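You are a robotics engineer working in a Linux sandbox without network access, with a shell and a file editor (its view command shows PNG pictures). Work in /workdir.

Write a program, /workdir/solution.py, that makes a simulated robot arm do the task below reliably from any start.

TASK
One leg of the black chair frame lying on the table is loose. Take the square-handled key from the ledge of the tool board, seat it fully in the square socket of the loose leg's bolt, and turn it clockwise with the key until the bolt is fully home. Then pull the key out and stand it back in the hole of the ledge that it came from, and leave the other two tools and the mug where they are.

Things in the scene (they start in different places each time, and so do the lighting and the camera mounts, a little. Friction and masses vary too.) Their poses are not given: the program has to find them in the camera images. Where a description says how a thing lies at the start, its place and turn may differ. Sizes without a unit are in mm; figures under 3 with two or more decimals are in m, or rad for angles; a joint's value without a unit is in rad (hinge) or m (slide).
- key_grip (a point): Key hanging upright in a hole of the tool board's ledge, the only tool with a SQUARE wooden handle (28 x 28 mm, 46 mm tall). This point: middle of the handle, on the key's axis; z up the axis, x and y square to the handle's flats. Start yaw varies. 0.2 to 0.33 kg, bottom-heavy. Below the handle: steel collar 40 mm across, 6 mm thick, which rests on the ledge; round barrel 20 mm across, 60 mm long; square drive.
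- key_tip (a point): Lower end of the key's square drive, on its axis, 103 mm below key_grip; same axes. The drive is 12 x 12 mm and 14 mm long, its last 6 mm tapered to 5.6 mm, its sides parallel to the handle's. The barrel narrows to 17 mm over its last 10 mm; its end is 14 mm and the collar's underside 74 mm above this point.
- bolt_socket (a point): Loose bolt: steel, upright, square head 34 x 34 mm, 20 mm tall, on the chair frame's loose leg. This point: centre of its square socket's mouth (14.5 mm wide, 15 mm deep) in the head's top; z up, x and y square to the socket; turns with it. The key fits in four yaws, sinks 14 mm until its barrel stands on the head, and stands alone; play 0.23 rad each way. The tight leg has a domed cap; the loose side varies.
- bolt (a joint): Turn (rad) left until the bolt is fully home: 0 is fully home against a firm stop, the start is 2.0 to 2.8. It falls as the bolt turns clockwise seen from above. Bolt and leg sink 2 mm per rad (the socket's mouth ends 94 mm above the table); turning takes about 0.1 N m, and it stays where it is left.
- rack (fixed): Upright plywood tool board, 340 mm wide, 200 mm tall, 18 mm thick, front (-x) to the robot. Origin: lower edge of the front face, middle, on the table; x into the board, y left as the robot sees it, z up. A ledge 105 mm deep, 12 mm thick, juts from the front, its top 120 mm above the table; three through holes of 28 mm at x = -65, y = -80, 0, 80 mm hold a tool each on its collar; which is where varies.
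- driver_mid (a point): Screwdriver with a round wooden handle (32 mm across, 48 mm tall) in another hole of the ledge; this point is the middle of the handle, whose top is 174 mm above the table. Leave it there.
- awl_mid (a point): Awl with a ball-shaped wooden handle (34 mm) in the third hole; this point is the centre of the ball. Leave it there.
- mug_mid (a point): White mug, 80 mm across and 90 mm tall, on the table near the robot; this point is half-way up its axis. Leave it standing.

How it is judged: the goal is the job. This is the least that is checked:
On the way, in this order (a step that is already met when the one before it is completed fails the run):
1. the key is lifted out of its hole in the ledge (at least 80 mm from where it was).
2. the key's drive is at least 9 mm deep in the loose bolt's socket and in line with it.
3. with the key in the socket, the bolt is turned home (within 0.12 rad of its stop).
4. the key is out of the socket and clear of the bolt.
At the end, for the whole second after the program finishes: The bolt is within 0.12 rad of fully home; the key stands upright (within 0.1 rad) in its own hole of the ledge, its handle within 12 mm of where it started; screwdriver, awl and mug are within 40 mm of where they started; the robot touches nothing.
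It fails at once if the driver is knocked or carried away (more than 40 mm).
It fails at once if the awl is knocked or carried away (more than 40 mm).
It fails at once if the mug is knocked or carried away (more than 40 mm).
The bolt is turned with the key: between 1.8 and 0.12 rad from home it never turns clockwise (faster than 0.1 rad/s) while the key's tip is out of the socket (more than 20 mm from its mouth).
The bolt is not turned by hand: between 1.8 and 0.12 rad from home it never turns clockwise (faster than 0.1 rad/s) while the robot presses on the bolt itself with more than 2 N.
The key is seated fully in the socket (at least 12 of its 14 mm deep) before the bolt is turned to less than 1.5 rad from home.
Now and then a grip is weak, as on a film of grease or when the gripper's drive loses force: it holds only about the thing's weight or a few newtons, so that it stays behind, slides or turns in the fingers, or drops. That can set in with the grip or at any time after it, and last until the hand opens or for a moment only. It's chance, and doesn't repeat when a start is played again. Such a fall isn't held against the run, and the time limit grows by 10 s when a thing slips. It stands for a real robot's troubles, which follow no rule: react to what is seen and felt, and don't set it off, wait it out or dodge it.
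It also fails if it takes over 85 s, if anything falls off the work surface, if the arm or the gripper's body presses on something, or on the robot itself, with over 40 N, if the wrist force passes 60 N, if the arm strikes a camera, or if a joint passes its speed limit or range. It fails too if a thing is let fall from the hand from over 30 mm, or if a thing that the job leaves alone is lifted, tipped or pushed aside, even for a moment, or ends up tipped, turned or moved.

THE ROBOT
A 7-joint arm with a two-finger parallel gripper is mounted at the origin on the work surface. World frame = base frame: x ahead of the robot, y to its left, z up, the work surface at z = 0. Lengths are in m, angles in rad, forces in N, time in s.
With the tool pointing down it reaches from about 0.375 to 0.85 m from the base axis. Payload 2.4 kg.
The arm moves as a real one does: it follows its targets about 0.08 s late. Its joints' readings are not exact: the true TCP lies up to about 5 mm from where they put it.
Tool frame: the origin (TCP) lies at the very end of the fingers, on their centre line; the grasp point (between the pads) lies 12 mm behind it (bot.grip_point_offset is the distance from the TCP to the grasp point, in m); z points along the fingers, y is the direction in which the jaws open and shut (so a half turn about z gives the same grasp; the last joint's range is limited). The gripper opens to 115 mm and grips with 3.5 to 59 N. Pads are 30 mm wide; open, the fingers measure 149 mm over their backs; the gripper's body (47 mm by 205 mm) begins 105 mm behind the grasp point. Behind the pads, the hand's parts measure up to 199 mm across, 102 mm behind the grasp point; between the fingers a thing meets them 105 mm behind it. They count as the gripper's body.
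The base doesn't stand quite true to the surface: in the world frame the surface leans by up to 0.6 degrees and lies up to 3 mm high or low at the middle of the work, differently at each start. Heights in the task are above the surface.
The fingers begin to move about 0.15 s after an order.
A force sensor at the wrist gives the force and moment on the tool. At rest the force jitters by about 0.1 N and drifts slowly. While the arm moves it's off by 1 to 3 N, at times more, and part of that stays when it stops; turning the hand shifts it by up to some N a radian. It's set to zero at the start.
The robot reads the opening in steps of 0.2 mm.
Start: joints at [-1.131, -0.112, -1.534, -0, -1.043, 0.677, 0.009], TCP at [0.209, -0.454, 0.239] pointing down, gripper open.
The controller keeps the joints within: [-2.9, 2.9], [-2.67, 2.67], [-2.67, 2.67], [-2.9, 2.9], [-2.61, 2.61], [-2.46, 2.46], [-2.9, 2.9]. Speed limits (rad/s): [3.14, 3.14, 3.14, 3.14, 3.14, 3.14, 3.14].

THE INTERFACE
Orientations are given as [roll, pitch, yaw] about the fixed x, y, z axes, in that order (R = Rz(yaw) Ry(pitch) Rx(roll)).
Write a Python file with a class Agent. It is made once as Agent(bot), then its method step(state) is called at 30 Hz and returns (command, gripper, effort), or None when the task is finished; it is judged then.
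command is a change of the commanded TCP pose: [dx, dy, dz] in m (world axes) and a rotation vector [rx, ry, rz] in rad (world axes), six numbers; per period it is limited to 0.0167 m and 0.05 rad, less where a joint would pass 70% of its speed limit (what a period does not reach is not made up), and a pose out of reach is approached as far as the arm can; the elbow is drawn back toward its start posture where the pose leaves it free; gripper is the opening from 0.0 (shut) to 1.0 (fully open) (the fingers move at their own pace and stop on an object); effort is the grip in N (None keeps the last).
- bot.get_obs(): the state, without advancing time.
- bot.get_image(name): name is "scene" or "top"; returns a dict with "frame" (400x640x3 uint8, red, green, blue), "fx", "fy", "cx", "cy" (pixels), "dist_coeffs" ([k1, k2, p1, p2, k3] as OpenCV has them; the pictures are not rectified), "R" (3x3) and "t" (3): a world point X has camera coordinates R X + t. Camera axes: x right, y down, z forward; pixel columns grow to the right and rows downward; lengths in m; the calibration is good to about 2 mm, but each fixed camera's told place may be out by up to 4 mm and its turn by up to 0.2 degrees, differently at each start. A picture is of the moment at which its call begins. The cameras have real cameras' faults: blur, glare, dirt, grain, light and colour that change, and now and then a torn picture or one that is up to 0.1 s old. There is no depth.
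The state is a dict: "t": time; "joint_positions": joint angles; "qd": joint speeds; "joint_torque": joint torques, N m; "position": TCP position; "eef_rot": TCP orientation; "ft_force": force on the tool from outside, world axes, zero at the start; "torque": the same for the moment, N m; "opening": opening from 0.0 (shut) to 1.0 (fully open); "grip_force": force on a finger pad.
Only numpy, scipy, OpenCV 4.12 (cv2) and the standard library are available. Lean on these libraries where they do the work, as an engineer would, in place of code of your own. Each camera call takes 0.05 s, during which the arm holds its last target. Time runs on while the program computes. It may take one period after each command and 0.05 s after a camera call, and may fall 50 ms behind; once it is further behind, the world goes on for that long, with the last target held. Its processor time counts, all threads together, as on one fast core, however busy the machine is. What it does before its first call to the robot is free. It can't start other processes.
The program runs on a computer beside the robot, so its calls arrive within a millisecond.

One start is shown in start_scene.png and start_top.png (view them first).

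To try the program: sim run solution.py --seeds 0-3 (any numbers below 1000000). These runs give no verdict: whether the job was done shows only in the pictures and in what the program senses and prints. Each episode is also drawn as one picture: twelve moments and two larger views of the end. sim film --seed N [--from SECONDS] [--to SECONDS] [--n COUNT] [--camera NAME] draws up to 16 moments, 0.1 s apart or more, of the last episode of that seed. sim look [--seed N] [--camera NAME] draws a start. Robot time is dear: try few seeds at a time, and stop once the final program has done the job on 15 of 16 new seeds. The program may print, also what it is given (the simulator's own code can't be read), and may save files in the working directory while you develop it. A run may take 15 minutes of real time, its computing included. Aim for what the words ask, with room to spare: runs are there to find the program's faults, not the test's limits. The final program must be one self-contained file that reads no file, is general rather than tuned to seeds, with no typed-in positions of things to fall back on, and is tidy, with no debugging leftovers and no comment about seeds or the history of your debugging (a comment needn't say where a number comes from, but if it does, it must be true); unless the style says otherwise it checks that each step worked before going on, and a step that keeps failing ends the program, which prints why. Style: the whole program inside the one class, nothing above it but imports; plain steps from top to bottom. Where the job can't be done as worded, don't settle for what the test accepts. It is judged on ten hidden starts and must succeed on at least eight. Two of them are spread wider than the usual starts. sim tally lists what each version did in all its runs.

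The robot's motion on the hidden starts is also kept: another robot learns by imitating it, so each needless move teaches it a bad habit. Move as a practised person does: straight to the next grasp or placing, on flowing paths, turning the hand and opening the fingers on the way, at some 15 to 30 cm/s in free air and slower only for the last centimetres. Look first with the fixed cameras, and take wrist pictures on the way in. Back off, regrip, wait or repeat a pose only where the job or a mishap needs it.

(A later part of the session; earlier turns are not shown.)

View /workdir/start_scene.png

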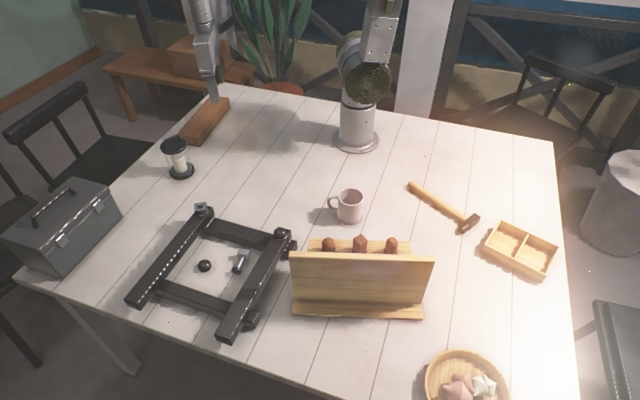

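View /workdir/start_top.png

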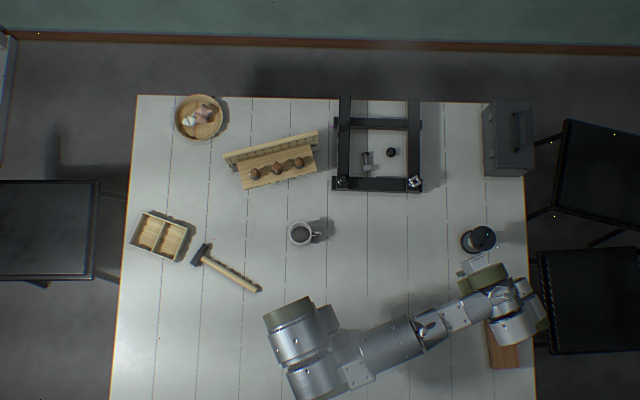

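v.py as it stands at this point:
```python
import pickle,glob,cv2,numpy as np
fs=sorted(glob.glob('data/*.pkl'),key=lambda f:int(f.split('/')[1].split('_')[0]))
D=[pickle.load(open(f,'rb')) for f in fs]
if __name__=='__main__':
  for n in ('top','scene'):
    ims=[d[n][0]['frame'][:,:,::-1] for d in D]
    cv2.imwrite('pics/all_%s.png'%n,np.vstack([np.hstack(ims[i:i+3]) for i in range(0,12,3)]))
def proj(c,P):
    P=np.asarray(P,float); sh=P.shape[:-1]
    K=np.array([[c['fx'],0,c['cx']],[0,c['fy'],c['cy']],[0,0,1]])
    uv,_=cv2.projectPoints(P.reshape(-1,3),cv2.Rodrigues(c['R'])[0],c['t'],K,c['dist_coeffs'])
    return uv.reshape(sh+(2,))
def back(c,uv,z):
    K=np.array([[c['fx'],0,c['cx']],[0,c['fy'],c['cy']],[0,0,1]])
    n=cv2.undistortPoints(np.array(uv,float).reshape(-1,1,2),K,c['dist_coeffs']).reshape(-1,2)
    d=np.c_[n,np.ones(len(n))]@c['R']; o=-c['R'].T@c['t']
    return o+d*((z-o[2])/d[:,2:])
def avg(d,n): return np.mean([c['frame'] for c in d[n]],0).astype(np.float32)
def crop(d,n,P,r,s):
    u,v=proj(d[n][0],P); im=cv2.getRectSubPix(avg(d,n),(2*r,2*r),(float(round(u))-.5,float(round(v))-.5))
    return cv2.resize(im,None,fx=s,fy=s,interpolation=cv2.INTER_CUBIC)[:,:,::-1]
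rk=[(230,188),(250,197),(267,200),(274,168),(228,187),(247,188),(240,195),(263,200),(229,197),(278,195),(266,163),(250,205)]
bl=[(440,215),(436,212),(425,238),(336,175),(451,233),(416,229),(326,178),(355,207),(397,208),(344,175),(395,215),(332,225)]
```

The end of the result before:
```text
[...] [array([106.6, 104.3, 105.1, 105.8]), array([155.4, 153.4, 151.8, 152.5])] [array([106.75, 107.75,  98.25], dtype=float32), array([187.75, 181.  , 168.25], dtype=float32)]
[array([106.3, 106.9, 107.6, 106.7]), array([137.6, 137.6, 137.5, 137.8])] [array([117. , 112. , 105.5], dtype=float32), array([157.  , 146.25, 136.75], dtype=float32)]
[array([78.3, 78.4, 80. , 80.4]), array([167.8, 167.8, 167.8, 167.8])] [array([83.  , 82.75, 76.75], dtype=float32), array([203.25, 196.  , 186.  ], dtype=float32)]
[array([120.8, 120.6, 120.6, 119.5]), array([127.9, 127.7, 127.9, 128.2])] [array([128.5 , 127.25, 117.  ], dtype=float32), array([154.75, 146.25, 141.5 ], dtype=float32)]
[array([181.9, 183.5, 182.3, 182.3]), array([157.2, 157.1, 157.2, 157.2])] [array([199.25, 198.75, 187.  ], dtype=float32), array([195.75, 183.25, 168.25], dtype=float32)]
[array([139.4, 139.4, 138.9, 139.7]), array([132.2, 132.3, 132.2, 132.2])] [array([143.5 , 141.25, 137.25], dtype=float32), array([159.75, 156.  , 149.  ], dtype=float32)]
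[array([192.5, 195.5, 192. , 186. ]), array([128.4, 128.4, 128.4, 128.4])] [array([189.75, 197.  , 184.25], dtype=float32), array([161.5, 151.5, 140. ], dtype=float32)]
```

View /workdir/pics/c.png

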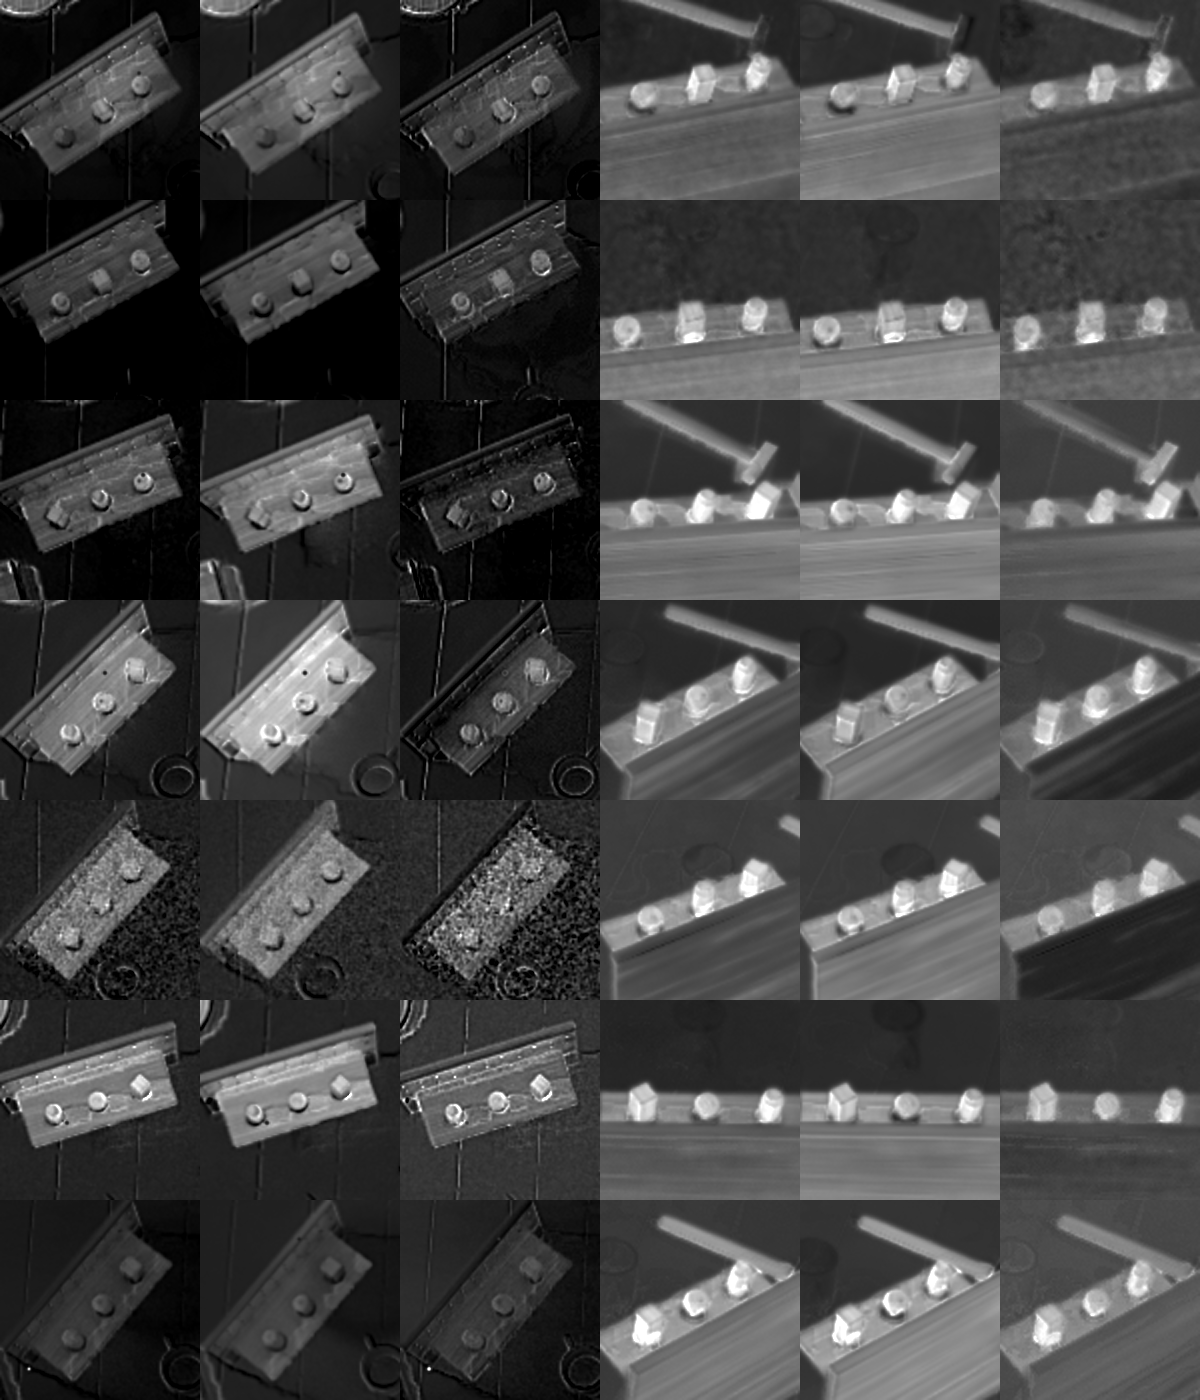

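```bash
cd /workdir; cat > per.py <<'E'
import cv2
import numpy as np
from scipy.spatial.transform import Rotation


class Agent:
    def look(self, name, count):
        """Average a few pictures; add light-independent colour channels and their gradients."""
        shots = [self.bot.get_image(name) for _ in range(count)]
        view = dict(shots[0])
        rgb = np.mean([s["frame"] for s in shots], axis=0, dtype=np.float32)
        smooth = cv2.medianBlur(rgb, 3)
        hot = (rgb - cv2.dilate(rgb, np.uint8([[1, 1, 1], [1, 0, 1], [1, 1, 1]]))).max(axis=2) > 50
        rgb[hot] = smooth[hot]
        log = np.log(rgb + 10)
        view["colour"] = cv2.transform(log, np.float32([[0.25, 0.6, 0.15], [3, -3, 0], [1.5, 0, -1.5]]))
        view["slopes"] = [cv2.Scharr(view["colour"], -1, *d, scale=1 / 32) for d in ((1, 0), (0, 1))]
        view["eye"] = -view["R"].T @ view["t"]
        return view

    @staticmethod
    def project(view, points):
        cam = points @ view["R"].T + view["t"]
        x, y = cam[..., 0] / cam[..., 2], cam[..., 1] / cam[..., 2]
        k1, k2, p1, p2, k3 = view["dist_coeffs"]
        r2 = x * x + y * y
        gain = 1 + r2 * (k1 + r2 * (k2 + r2 * k3))
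        u = view["fx"] * (x * gain + 2 * p1 * x * y + p2 * (r2 + 2 * x * x)) + view["cx"]
        v = view["fy"] * (y * gain + 2 * p2 * x * y + p1 * (r2 + 2 * y * y)) + view["cy"]
        return np.stack([u, v], axis=-1).astype(np.float32)

    def plan_view(self, view, image, xs, ys, z):
        grid = np.stack(np.broadcast_arrays(xs[:, None], ys[None, :], z), axis=-1)
        return cv2.remap(image, self.project(view, grid), None, cv2.INTER_LINEAR, borderMode=cv2.BORDER_REPLICATE)

    @staticmethod
    def place(points, poses):
        """Model points (..., 3) at each pose (x, y, z, yaw)."""
        poses = np.atleast_2d(poses)
        turns = Rotation.from_euler("z", poses[:, 3]).as_matrix()
        moved = points.reshape(-1, 3) @ turns.transpose(0, 2, 1) + poses[:, None, :3]
        return moved.reshape((len(poses),) + points.shape)

    @staticmethod
    def square(width, z):
        corners = np.array([[1, 1, 0], [-1, 1, 0], [-1, -1, 0], [1, -1, 0]]) * width / 2 + [0, 0, z]
        return np.stack([corners, np.roll(corners, -1, axis=0)], axis=1)

    def contrast(self, view, edges, samples=6):
        """Mean colour step across each of the world edges (poses, edges, 2, 3)."""
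        ends = self.project(view, edges)
        along = ends[:, :, 1] - ends[:, :, 0]
        share = np.linspace(0.12, 0.88, samples, dtype=np.float32)[:, None]
        pixels = (ends[:, :, :1] + share * along[:, :, None]).reshape(len(edges), -1, 2)
        du, dv = (cv2.remap(s, pixels, None, cv2.INTER_CUBIC).reshape(len(edges), -1, samples, 3).mean(axis=2)
                  for s in view["slopes"])
        along /= np.linalg.norm(along, axis=-1, keepdims=True) + 1e-6
        return du * along[..., 1:] - dv * along[..., :1]

    @staticmethod
    def search(score, pose, steps, rounds, reach=2):
        """Coarse-to-fine grid search for the best pose (x, y, z, yaw)."""
        axes = [np.arange(-reach, reach + 1) * s if s else [0.0] for s in steps]
        grid = np.stack(np.meshgrid(*axes), axis=-1).reshape(-1, 4)
        for i in range(rounds):
            poses = pose + grid / 2.5 ** i
            scores = score(poses)
            pose = poses[scores.argmax()]
        return pose, scores.max()

    def find_board(self, views):
        cell = 0.006
        xs, ys = np.arange(0.15, 1.0, cell), np.arange(-0.75, 0.75, cell)
        wood = {}
        for name, view in views.items():
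            warm = cv2.GaussianBlur(view["colour"][..., 2], None, 1)
            table = np.median(self.plan_view(view, warm, xs[10:-40:4], ys[40:-40:4], 0.0))
            wood[name] = np.clip((warm - table) / 0.3, 0, 1)
        plan = self.plan_view(views["top"], wood["top"], xs, ys, 0.12)
        both = plan * self.plan_view(views["scene"], wood["scene"], xs, ys, 0.12)
        gx, gy = np.mgrid[-36:37, -36:37] * cell
        best = -np.inf
        for yaw in np.arange(-1.5, 1.5, 0.06):
            x, y = gx * np.cos(yaw) + gy * np.sin(yaw), gy * np.cos(yaw) - gx * np.sin(yaw)
            inside = ((x > -0.105) & (x < 0.035) & (abs(y) < 0.13)) | ((x > 0) & (x < 0.035) & (abs(y) < 0.17))
            around = (x > -0.135) & (x < 0.07) & (abs(y) < np.where(x > -0.02, 0.2, 0.165)) & ~inside
            match = cv2.filter2D(both, -1, np.float32(inside / inside.sum()))
            match -= cv2.filter2D(plan, -1, np.float32(around / around.sum()))
            _, peak, _, (col, row) = cv2.minMaxLoc(match)
            if peak > best:
                best, pose = peak, np.array([xs[row], ys[col], 0.0, yaw])
        half = self.HALF
        edges = np.array([
            [[-0.105, -half, 0.12], [-0.105, 0, 0.12]], [[-0.105, 0, 0.12], [-0.105, half, 0.12]],
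            [[-0.105, -half, 0.12], [-0.04, -half, 0.12]], [[-0.105, half, 0.12], [-0.04, half, 0.12]],
            [[0.018, -0.17, 0.2], [0.018, 0, 0.2]], [[0.018, 0, 0.2], [0.018, 0.17, 0.2]],
            [[0, -0.17, 0.2], [0, 0, 0.2]], [[0, 0, 0.2], [0, 0.17, 0.2]],
            [[0, -0.17, 0.2], [0.018, -0.17, 0.2]], [[0, 0.17, 0.2], [0.018, 0.17, 0.2]]])
        poses = {}
        for name, view in views.items():
            def score(poses):
                return np.sqrt(np.linalg.norm(self.contrast(view, self.place(edges, poses), 10), axis=-1)).mean(axis=1)
            pose, _ = self.search(score, pose, (0.003, 0.003, 0, 0.025), 1, reach=4)
            poses[name], s = self.search(score, pose, (0.0015, 0.0015, 0, 0.008), 2)
            poses[name+'s']=s
        return poses, best
E
cat > t.py <<'E'
from v import *
import per,time
cv2.setNumThreads(1)
class B:
    def __init__(s,d): s.d=d; s.i=0
    def get_image(s,n): s.i+=1; return s.d[n][s.i%4]
def mk(A,d):
    a=A.__new__(A); a.bot=B(d); return a,{n:a.look(n,4) for n in ('top','scene')}
if __name__=='__main__':
  for h in (.125,.13,.135):
    S=[]
    for d in D:
        t=time.time(); a,V=mk(per.Agent,d); a.HALF=h; t1=time.time()
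        p,b=a.find_board(V); S.append([p['tops'],p['scenes']])
        if h==.13: print(p['top'].round(4),(p['scene']-p['top']).round(4),np.round([b,p['tops'],p['scenes'],t1-t,time.time()-t1],2))
    print(h,np.mean(S,0))
E
OMP_NUM_THREADS=1 python3 t.py
```

```text
0.125 [0.46319762 0.41097865]
[0.6045 0.3606 0.     0.583 ] [-0.0099 -0.0066  0.      0.009 ] [0.69 0.46 0.39 0.03 0.2 ]
[0.5721 0.3204 0.     0.813 ] [ 0.0129 -0.0093  0.      0.    ] [0.69 0.5  0.42 0.03 0.2 ]
[0.5754 0.216  0.     0.5682] [-0.0039  0.0036  0.      0.0106] [0.74 0.53 0.44 0.03 0.2 ]
[0.7164 0.2091 0.     0.523 ] [0.0015 0.0024 0.     0.    ] [0.7  0.48 0.43 0.03 0.2 ]
[0.5991 0.393  0.     0.4338] [ 0.0009  0.009   0.     -0.0058] [0.66 0.51 0.44 0.03 0.2 ]
[0.5871 0.336  0.     0.883 ] [ 0.0015  0.0024  0.     -0.0032] [0.57 0.52 0.45 0.03 0.2 ]
[0.6039 0.3141 0.     0.3366] [0.0021 0.0069 0.     0.0016] [0.72 0.49 0.42 0.03 0.21]
[0.5736 0.2385 0.     0.4688] [ 0.0075  0.0036  0.     -0.001 ] [0.77 0.55 0.41 0.03 0.21]
[0.5571 0.3924 0.     0.573 ] [-0.0051  0.0051  0.      0.0032] [0.67 0.58 0.43 0.03 0.2 ]
[0.5856 0.2184 0.     0.8118] [-0.0015  0.0021  0.      0.017 ] [0.8  0.45 0.46 0.03 0.2 ]
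[0.6894 0.2376 0.     0.3318] [0.0036 0.0018 0.     0.0112] [0.72 0.53 0.45 0.03 0.2 ]
[0.5145 0.333  0.     0.9238] [ 0.0123 -0.0024  0.      0.0144] [0.46 0.33 0.43 0.03 0.2 ]
0.13 [0.49499264 0.43027258]
0.135 [0.54337835 0.45591965]
```

```bash
cd /workdir; cat > t2.py <<'E'
from t import *
for h in (.133,.135,.137,.14):
    S=[];ims=[]
    for d in D:
        a,V=mk(per.Agent,d); a.HALF=h
        p,b=a.find_board(V); S.append([p['tops'],p['scenes']])
        if h==.135:
            print(p['top'].round(4),(p['scene']-p['top']).round(4),np.round([b,p['tops'],p['scenes']],2))
            for n in V:
                pts=np.array([[-.105,-h,.12],[-.105,h,.12],[0,h,.12],[0,-h,.12],[0,.17,.2],[0,-.17,.2],[.018,.17,.2],[.018,-.17,.2]]+[[-.065,y,.172] for y in (-.08,0,.08)])
                W=a.place(pts,p[n])[0]; c=W.mean(0); im=np.clip(crop(d,n,c,75,3),0,255).astype('u1').copy()
                o=np.round(proj(V[n],c))-75
                for u in (proj(V[n],W)-o+.5)*3-.5: cv2.circle(im,tuple(np.round(u).astype(int)),2,(0,0,255),-1)
                ims.append(im)
    if ims: cv2.imwrite('pics/c.png',np.vstack([np.hstack(ims[i:i+4]) for i in (0,4,20)]))
    print(h,np.mean(S,0))
E
OMP_NUM_THREADS=1 python3 t2.py
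```

View /workdir/pics/c.png

```text
0.133 [0.5299072 0.4471731]
[0.6045 0.3609 0.     0.5798] [-0.0141 -0.0003  0.      0.009 ] [0.69 0.5  0.42]
[0.5706 0.3219 0.     0.7986] [ 0.0105 -0.0069  0.      0.0112] [0.69 0.54 0.43]
[0.5775 0.213  0.     0.5762] [-0.0054  0.0054  0.      0.0058] [0.74 0.6  0.46]
[0.7155 0.2109 0.     0.5102] [0.0021 0.0006 0.     0.0128] [0.7  0.53 0.47]
[0.5985 0.3945 0.     0.429 ] [0.0021 0.0066 0.     0.008 ] [0.66 0.55 0.46]
[0.5859 0.3369 0.     0.8782] [-0.0015  0.0051  0.      0.0048] [0.57 0.57 0.49]
[0.6036 0.3165 0.     0.335 ] [0.0024 0.0045 0.     0.0032] [0.72 0.54 0.44]
[0.573  0.2394 0.     0.4662] [0.0081 0.003  0.     0.    ] [0.77 0.61 0.42]
[0.5571 0.393  0.     0.573 ] [-0.0051  0.0045  0.      0.0032] [0.67 0.62 0.45]
[0.5874 0.2175 0.     0.8198] [-0.003   0.0021  0.      0.0154] [0.8  0.51 0.5 ]
[0.6894 0.2376 0.     0.3302] [0.0027 0.0033 0.     0.0096] [0.72 0.59 0.47]
[0.5175 0.3309 0.     0.9318] [ 0.0129 -0.003   0.      0.0032] [0.46 0.37 0.46]
0.135 [0.54337835 0.45591965]
0.137 [0.540386  0.4579048]
0.14 [0.50728387 0.4482473 ]
```

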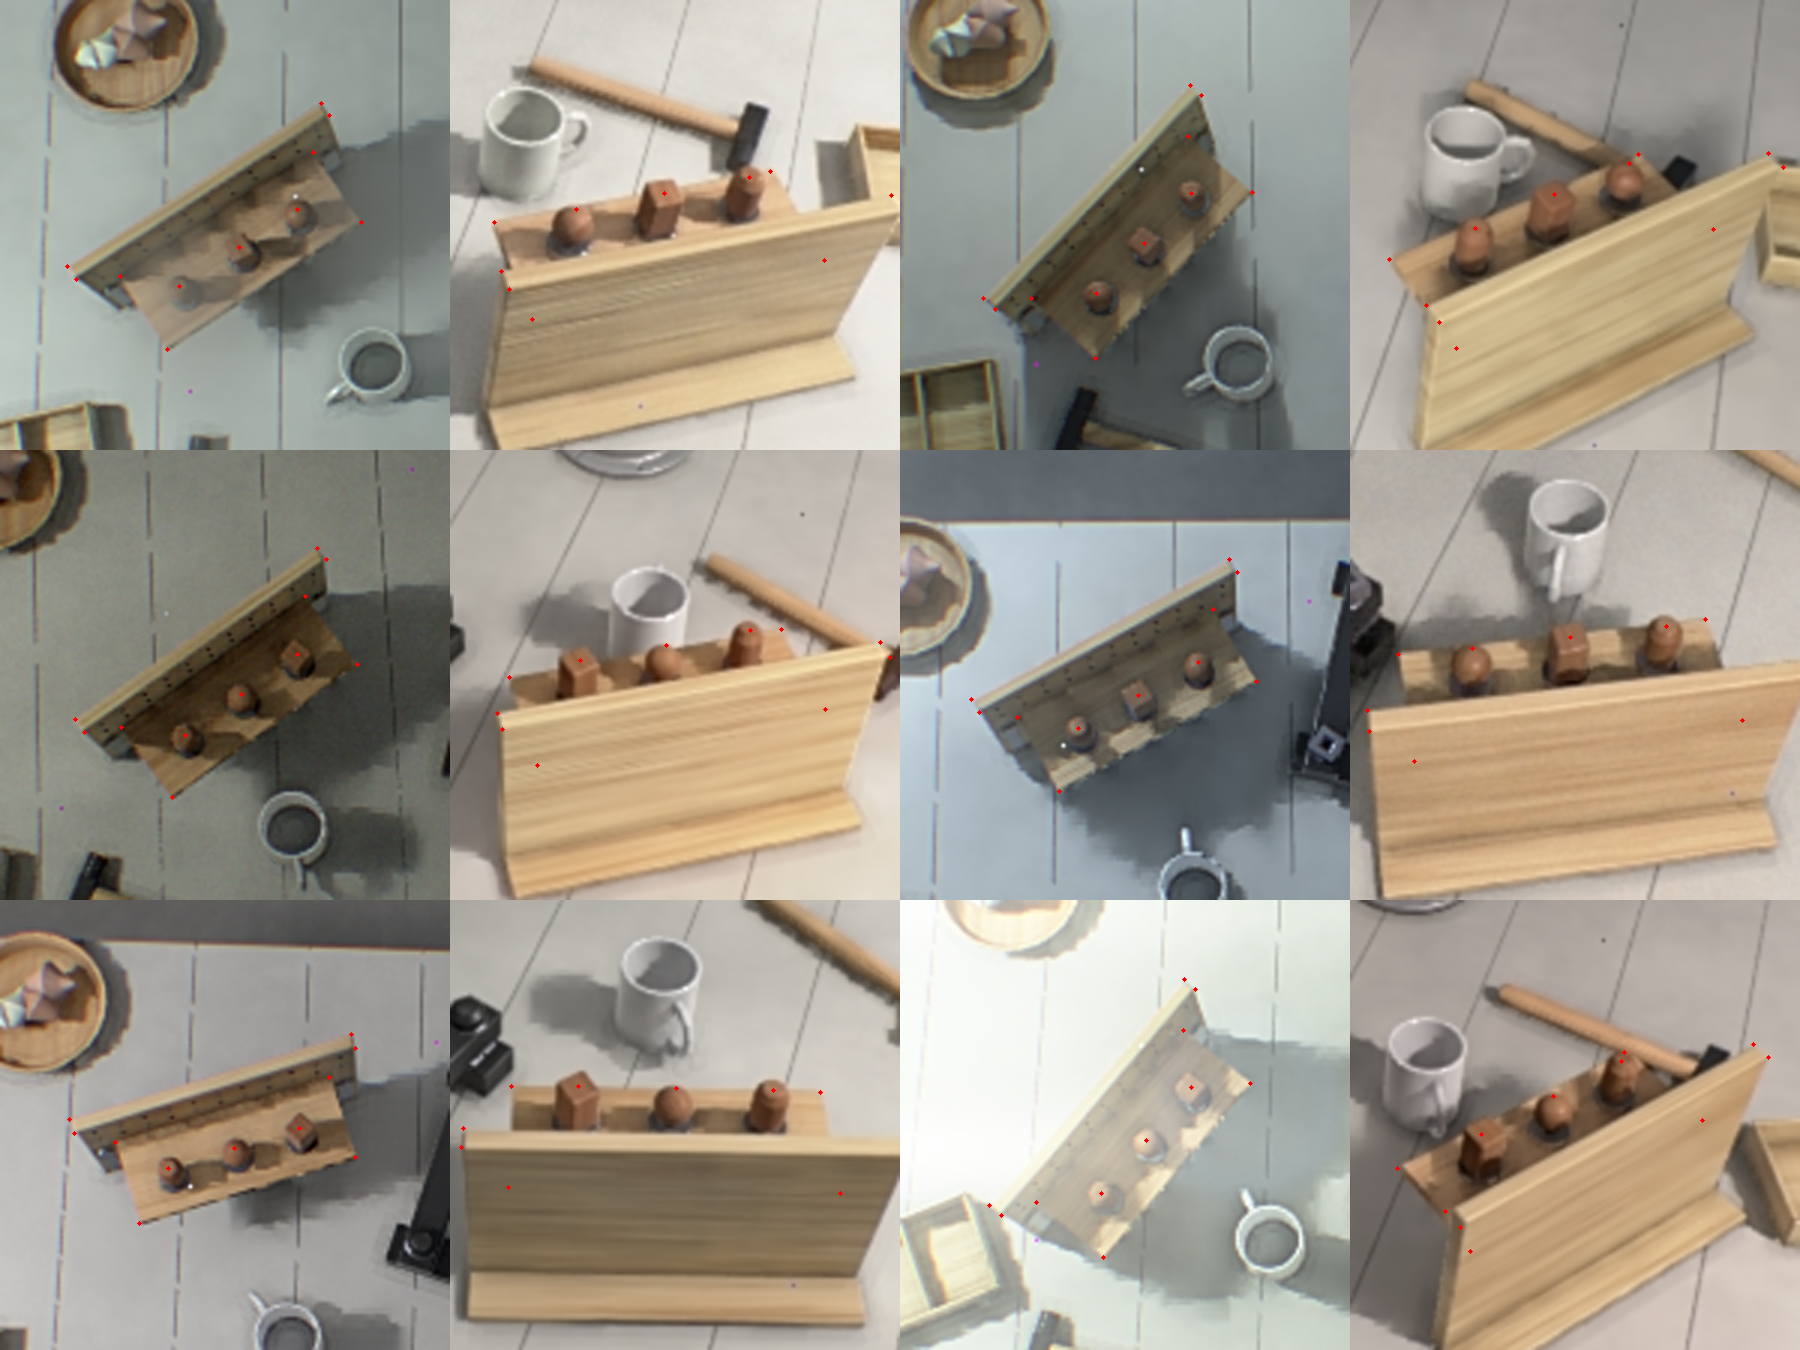

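```bash
cd /workdir; sed -i 's/half = self.HALF/half = 0.135/; /poses\[name+.s.\]=s/d' per.py; cat >> per.py <<'E'

    def block_score(self, view, poses, width, height):
        """How well the top and the upright edges of a square block show at each pose of its top."""
        top = self.square(width, 0.0)
        upright = np.stack([top[:, 0], top[:, 0] - [0, 0, height]], axis=1)
        edges = self.place(np.concatenate([top, upright]), poses)
        steps = np.sqrt(np.linalg.norm(self.contrast(view, edges), axis=-1))
        outward = edges[:, :4].mean(axis=2) - poses[:, None, :3]
        facing = (outward * (view["eye"] - poses[:, None, :3])).sum(axis=-1) > 0
        seen = facing | np.roll(facing, 1, axis=1)
        ends = self.project(view, edges[:1])[0]
        weight = min(1, np.linalg.norm(ends[4, 0] - ends[4, 1]) / 8)
        return (steps[:, :4].sum(axis=1) + 3 * weight * (steps[:, 4:] * seen).sum(axis=1) / seen.sum(axis=1)) / (4 + 3 * weight)

    def find_key(self, views, boards):
        yaws = np.arange(18) * np.pi / 36
        shifts = np.mgrid[-3:4, -3:4, 0:1, 0:1].reshape(4, -1).T * 0.0012
        out=[]
        for y in (-0.08, 0.0, 0.08):
            curves={}
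            for name, view in views.items():
                top = self.place(np.array([-0.065, y, 0.172]), boards[name])[0]
                poses = np.array([shifts + [*top, yaw] for yaw in yaws])
                scores = self.block_score(view, poses.reshape(-1, 4), 0.028, 0.028).reshape(len(yaws), -1)
                curves[name]=scores.max(axis=1), shifts[scores.argmax()%49]
            out.append(curves)
        return out

    def find_bolt(self, views):
        cell = 0.002
        xs, ys = np.arange(0.2, 0.9, cell), np.arange(-0.7, 0.7, cell)
        plan = self.plan_view(views["top"], views["top"]["colour"][..., 0], xs, ys, 0.099)
        gx, gy = np.mgrid[-12:13, -12:13] * cell
        best = np.full(plan.shape, -1.0); byaw=np.zeros(plan.shape)
        for yaw in np.arange(6) * np.pi / 12:
            size = np.maximum(abs(gx * np.cos(yaw) + gy * np.sin(yaw)), abs(gy * np.cos(yaw) - gx * np.sin(yaw)))
            ring = cv2.GaussianBlur(np.float32((size > 0.00725) & (size < 0.017)), None, 0.8)
            match = np.pad(cv2.matchTemplate(plan, ring, cv2.TM_CCOEFF_NORMED), 12)
            byaw[match>best]=yaw
            best=np.maximum(best,match)
        out=[]
        for i in range(3):
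            _, peak, _, (col, row) = cv2.minMaxLoc(best)
            out.append([xs[row],ys[col],0.099,byaw[row,col],peak])
            best[max(0,row-10):row+10,max(0,col-10):col+10]=0
        return np.array(out)

    def socket_score(self, view, poses):
        edges = self.place(np.concatenate([self.square(0.0145, 0.0), self.square(0.034, 0.0)]), poses)
        steps = self.contrast(view, edges)[..., 0]
        inner = np.sqrt(np.maximum(steps[:, :4]*self.SG, 0))
        return (inner.sum(axis=1) + np.sqrt(abs(steps[:, 4:])).sum(axis=1)) / 8
E
cat > t3.py <<'E'
from t import *
np.set_printoptions(linewidth=200,suppress=True)
truth=[1,1,0,1,2,0,0,2,0,2,0,0]
for d,tr in zip(D,truth):
    a,V=mk(per.Agent,d); p,b=a.find_board(V); t=time.time()
    o=a.find_key(V,p); t1=time.time()
    print('truth',tr, round(t1-t,2))
    for i,c in enumerate(o):
        s=c['top'][0]+c['scene'][0]
        print('  ',i,[ (round(float(c[n][0].max()),2),round(float(c[n][0].min()),2),int(c[n][0].argmax()*5)) for n in V], round(s.max(),2), round(s.max()-s.mean(),3),[(c[n][1][:2]*1e3).round(1) for n in V])
    o=a.find_bolt(V); t2=time.time()
    a.SG=-1
    pt,st=a.search(lambda p:a.socket_score(V['top'],p),o[0,:4],(.001,.001,0,.08),2)
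    ps,ss=a.search(lambda p:a.socket_score(V['scene'],p),pt,(.002,.002,0,0),1,reach=10)
    ps,ss=a.search(lambda p:a.socket_score(V['scene'],p),ps,(.001,.001,0,.08),2)
    print('   bolt',o[:,4].round(2),pt.round(4),round(st,2),(ps-pt).round(4),round(ss,2),round(t2-t1,2))
E
OMP_NUM_THREADS=1 python3 t3.py
```

```text
truth 1 0.04
   0 [(0.44, 0.41, 40), (0.41, 0.31, 70)] 0.83 0.039 [array([-3.6, -1.2]), array([3.6, 2.4])]
   1 [(0.44, 0.38, 35), (0.53, 0.45, 0)] 0.96 0.065 [array([ 1.2, -2.4]), array([ 1.2, -3.6])]
   2 [(0.3, 0.26, 65), (0.55, 0.37, 85)] 0.84 0.097 [array([-3.6, -3.6]), array([3.6, 0. ])]
   bolt [0.83 0.7  0.64] [ 0.4666 -0.405   0.099   0.112 ] 0.78 [-0.0084 -0.0036  0.      0.032 ] 0.5 0.05
truth 1 0.04
   0 [(0.46, 0.43, 25), (0.41, 0.29, 5)] 0.87 0.065 [array([-3.6, -1.2]), array([2.4, 0. ])]
   1 [(0.5, 0.4, 45), (0.42, 0.35, 55)] 0.91 0.093 [array([2.4, 3.6]), array([1.2, 0. ])]
   2 [(0.53, 0.5, 25), (0.37, 0.29, 85)] 0.88 0.027 [array([-3.6, -2.4]), array([ 3.6, -1.2])]
   bolt [0.83 0.6  0.58] [ 0.468  -0.3816  0.099   1.0472] 0.71 [ 0.0084 -0.006   0.      0.128 ] 0.46 0.04
truth 0 0.04
   0 [(0.56, 0.46, 45), (0.59, 0.48, 45)] 1.15 0.133 [array([0. , 2.4]), array([1.2, 1.2])]
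   1 [(0.56, 0.51, 85), (0.37, 0.26, 75)] 0.93 0.059 [array([-3.6,  1.2]), array([3.6, 3.6])]
   2 [(0.57, 0.52, 10), (0.6, 0.39, 5)] 1.17 0.149 [array([-3.6,  0. ]), array([ 3.6, -1.2])]
   bolt [0.78 0.67 0.56] [ 0.371  -0.3454  0.099   0.6036] 0.88 [0.002 0.01  0.    0.128] 0.48 0.04
truth 1 0.04
   0 [(0.47, 0.45, 20), (0.39, 0.3, 10)] 0.86 0.056 [array([-3.6,  1.2]), array([3.6, 1.2])]
   1 [(0.47, 0.37, 35), (0.46, 0.34, 30)] 0.93 0.119 [array([2.4, 2.4]), array([1.2, 0. ])]
   2 [(0.42, 0.38, 30), (0.52, 0.33, 5)] 0.91 0.091 [array([-2.4, -1.2]), array([3.6, 1.2])]
   bolt [0.8  0.68 0.65] [ 0.6176 -0.042   0.099   0.9352] 0.71 [ 0.003  -0.0006  0.      0.128 ] 0.53 0.03
truth 2 0.04
   0 [(0.59, 0.56, 30), (0.39, 0.26, 0)] 0.96 0.046 [array([-3.6, -3.6]), array([ 3.6, -1.2])]
   1 [(0.59, 0.54, 60), (0.51, 0.36, 85)] 1.07 0.077 [array([-2.4, -3.6]), array([ 3.6, -1.2])]
   2 [(0.51, 0.36, 60), (0.58, 0.34, 65)] 1.09 0.194 [array([ 0. , -3.6]), array([ 3.6, -2.4])]
   bolt [0.8  0.68 0.59] [ 0.398  -0.425   0.099   0.7854] 0.75 [0.0084 0.0094 0.     0.08  ] 0.47 0.04
truth 0 0.04
   0 [(0.48, 0.38, 5), (0.5, 0.35, 5)] 0.99 0.129 [array([-1.2,  2.4]), array([-1.2, -3.6])]
   1 [(0.52, 0.46, 85), (0.38, 0.31, 5)] 0.88 0.056 [array([-3.6, -1.2]), array([ 3.6, -1.2])]
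   2 [(0.51, 0.47, 75), (0.53, 0.39, 0)] 1.02 0.077 [array([-1.2, -1.2]), array([3.6, 0. ])]
   bolt [0.84 0.74 0.64] [ 0.448  -0.3126  0.099   0.7374] 0.8 [-0.0016 -0.001   0.      0.08  ] 0.45 0.03
truth 0 0.03
   0 [(0.53, 0.47, 10), (0.69, 0.38, 10)] 1.22 0.208 [array([-1.2,  0. ]), array([ 2.4, -2.4])]
   1 [(0.56, 0.5, 50), (0.4, 0.26, 0)] 0.93 0.048 [array([-3.6, -3.6]), array([ 3.6, -2.4])]
   2 [(0.59, 0.56, 0), (0.6, 0.34, 85)] 1.19 0.159 [array([-1.2, -3.6]), array([ 3.6, -2.4])]
   bolt [0.76 0.67 0.54] [ 0.616  -0.002   0.099   0.9992] 0.76 [0.0024 0.002  0.     0.112 ] 0.5 0.03
truth 2 0.04
   0 [(0.65, 0.61, 10), (0.35, 0.28, 0)] 1.0 0.051 [array([-3.6,  1.2]), array([3.6, 3.6])]
   1 [(0.58, 0.54, 55), (0.53, 0.35, 10)] 1.08 0.086 [array([-2.4, -1.2]), array([3.6, 2.4])]
   2 [(0.57, 0.5, 30), (0.61, 0.43, 5)] 1.15 0.099 [array([ 0. , -2.4]), array([ 2.4, -1.2])]
   bolt [0.76 0.66 0.65] [ 0.5076 -0.115   0.099   0.5556] 0.83 [ 0.0074  0.002   0.     -0.08  ] 0.48 0.03
truth 0 0.03
   0 [(0.51, 0.38, 40), (0.51, 0.38, 25)] 1.0 0.091 [array([1.2, 0. ]), array([ 2.4, -2.4])]
   1 [(0.66, 0.64, 30), (0.47, 0.31, 85)] 1.12 0.094 [array([-3.6, -3.6]), array([ 3.6, -1.2])]
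   2 [(0.63, 0.6, 80), (0.55, 0.33, 80)] 1.19 0.142 [array([-1.2, -2.4]), array([3.6, 0. ])]
   bolt [0.78 0.69 0.64] [ 0.5286 -0.2346  0.099   0.5236] 0.76 [-0.002   0.0024  0.      0.112 ] 0.5 0.03
truth 2 0.03
   0 [(0.49, 0.47, 60), (0.34, 0.26, 0)] 0.82 0.04 [array([-3.6,  0. ]), array([3.6, 3.6])]
   1 [(0.47, 0.44, 80), (0.5, 0.32, 15)] 0.95 0.096 [array([-2.4, -1.2]), array([3.6, 1.2])]
   2 [(0.49, 0.42, 80), (0.54, 0.4, 70)] 1.02 0.094 [array([0., 0.]), array([2.4, 2.4])]
   bolt [0.79 0.61 0.58] [ 0.6284 -0.0704  0.099   1.0472] 0.69 [-0.005  0.004  0.     0.048] 0.55 0.03
truth 0 0.03
   0 [(0.6, 0.49, 50), (0.53, 0.4, 55)] 1.13 0.124 [array([ 0. , -2.4]), array([1.2, 1.2])]
   1 [(0.62, 0.58, 40), (0.35, 0.27, 75)] 0.94 0.024 [array([-3.6, -3.6]), array([3.6, 3.6])]
   2 [(0.61, 0.57, 30), (0.53, 0.35, 5)] 1.11 0.072 [array([-3.6, -3.6]), array([3.6, 0. ])]
   bolt [0.81 0.67 0.67] [ 0.4636 -0.2566  0.099   0.7054] 0.86 [0.0044 0.0036 0.     0.08  ] 0.51 0.03
truth 0 0.03
   0 [(0.36, 0.29, 55), (0.53, 0.45, 50)] 0.89 0.083 [array([0. , 3.6]), array([-3.6,  3.6])]
   1 [(0.32, 0.3, 25), (0.45, 0.31, 5)] 0.76 0.068 [array([-2.4,  2.4]), array([3.6, 2.4])]
   2 [(0.27, 0.25, 50), (0.57, 0.36, 0)] 0.83 0.124 [array([-1.2,  2.4]), array([2.4, 2.4])]
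   bolt [0.89 0.59 0.57] [ 0.4366 -0.009   0.099   0.3418] 0.61 [ 0.0088 -0.0016  0.     -0.048 ] 0.47 0.03
```

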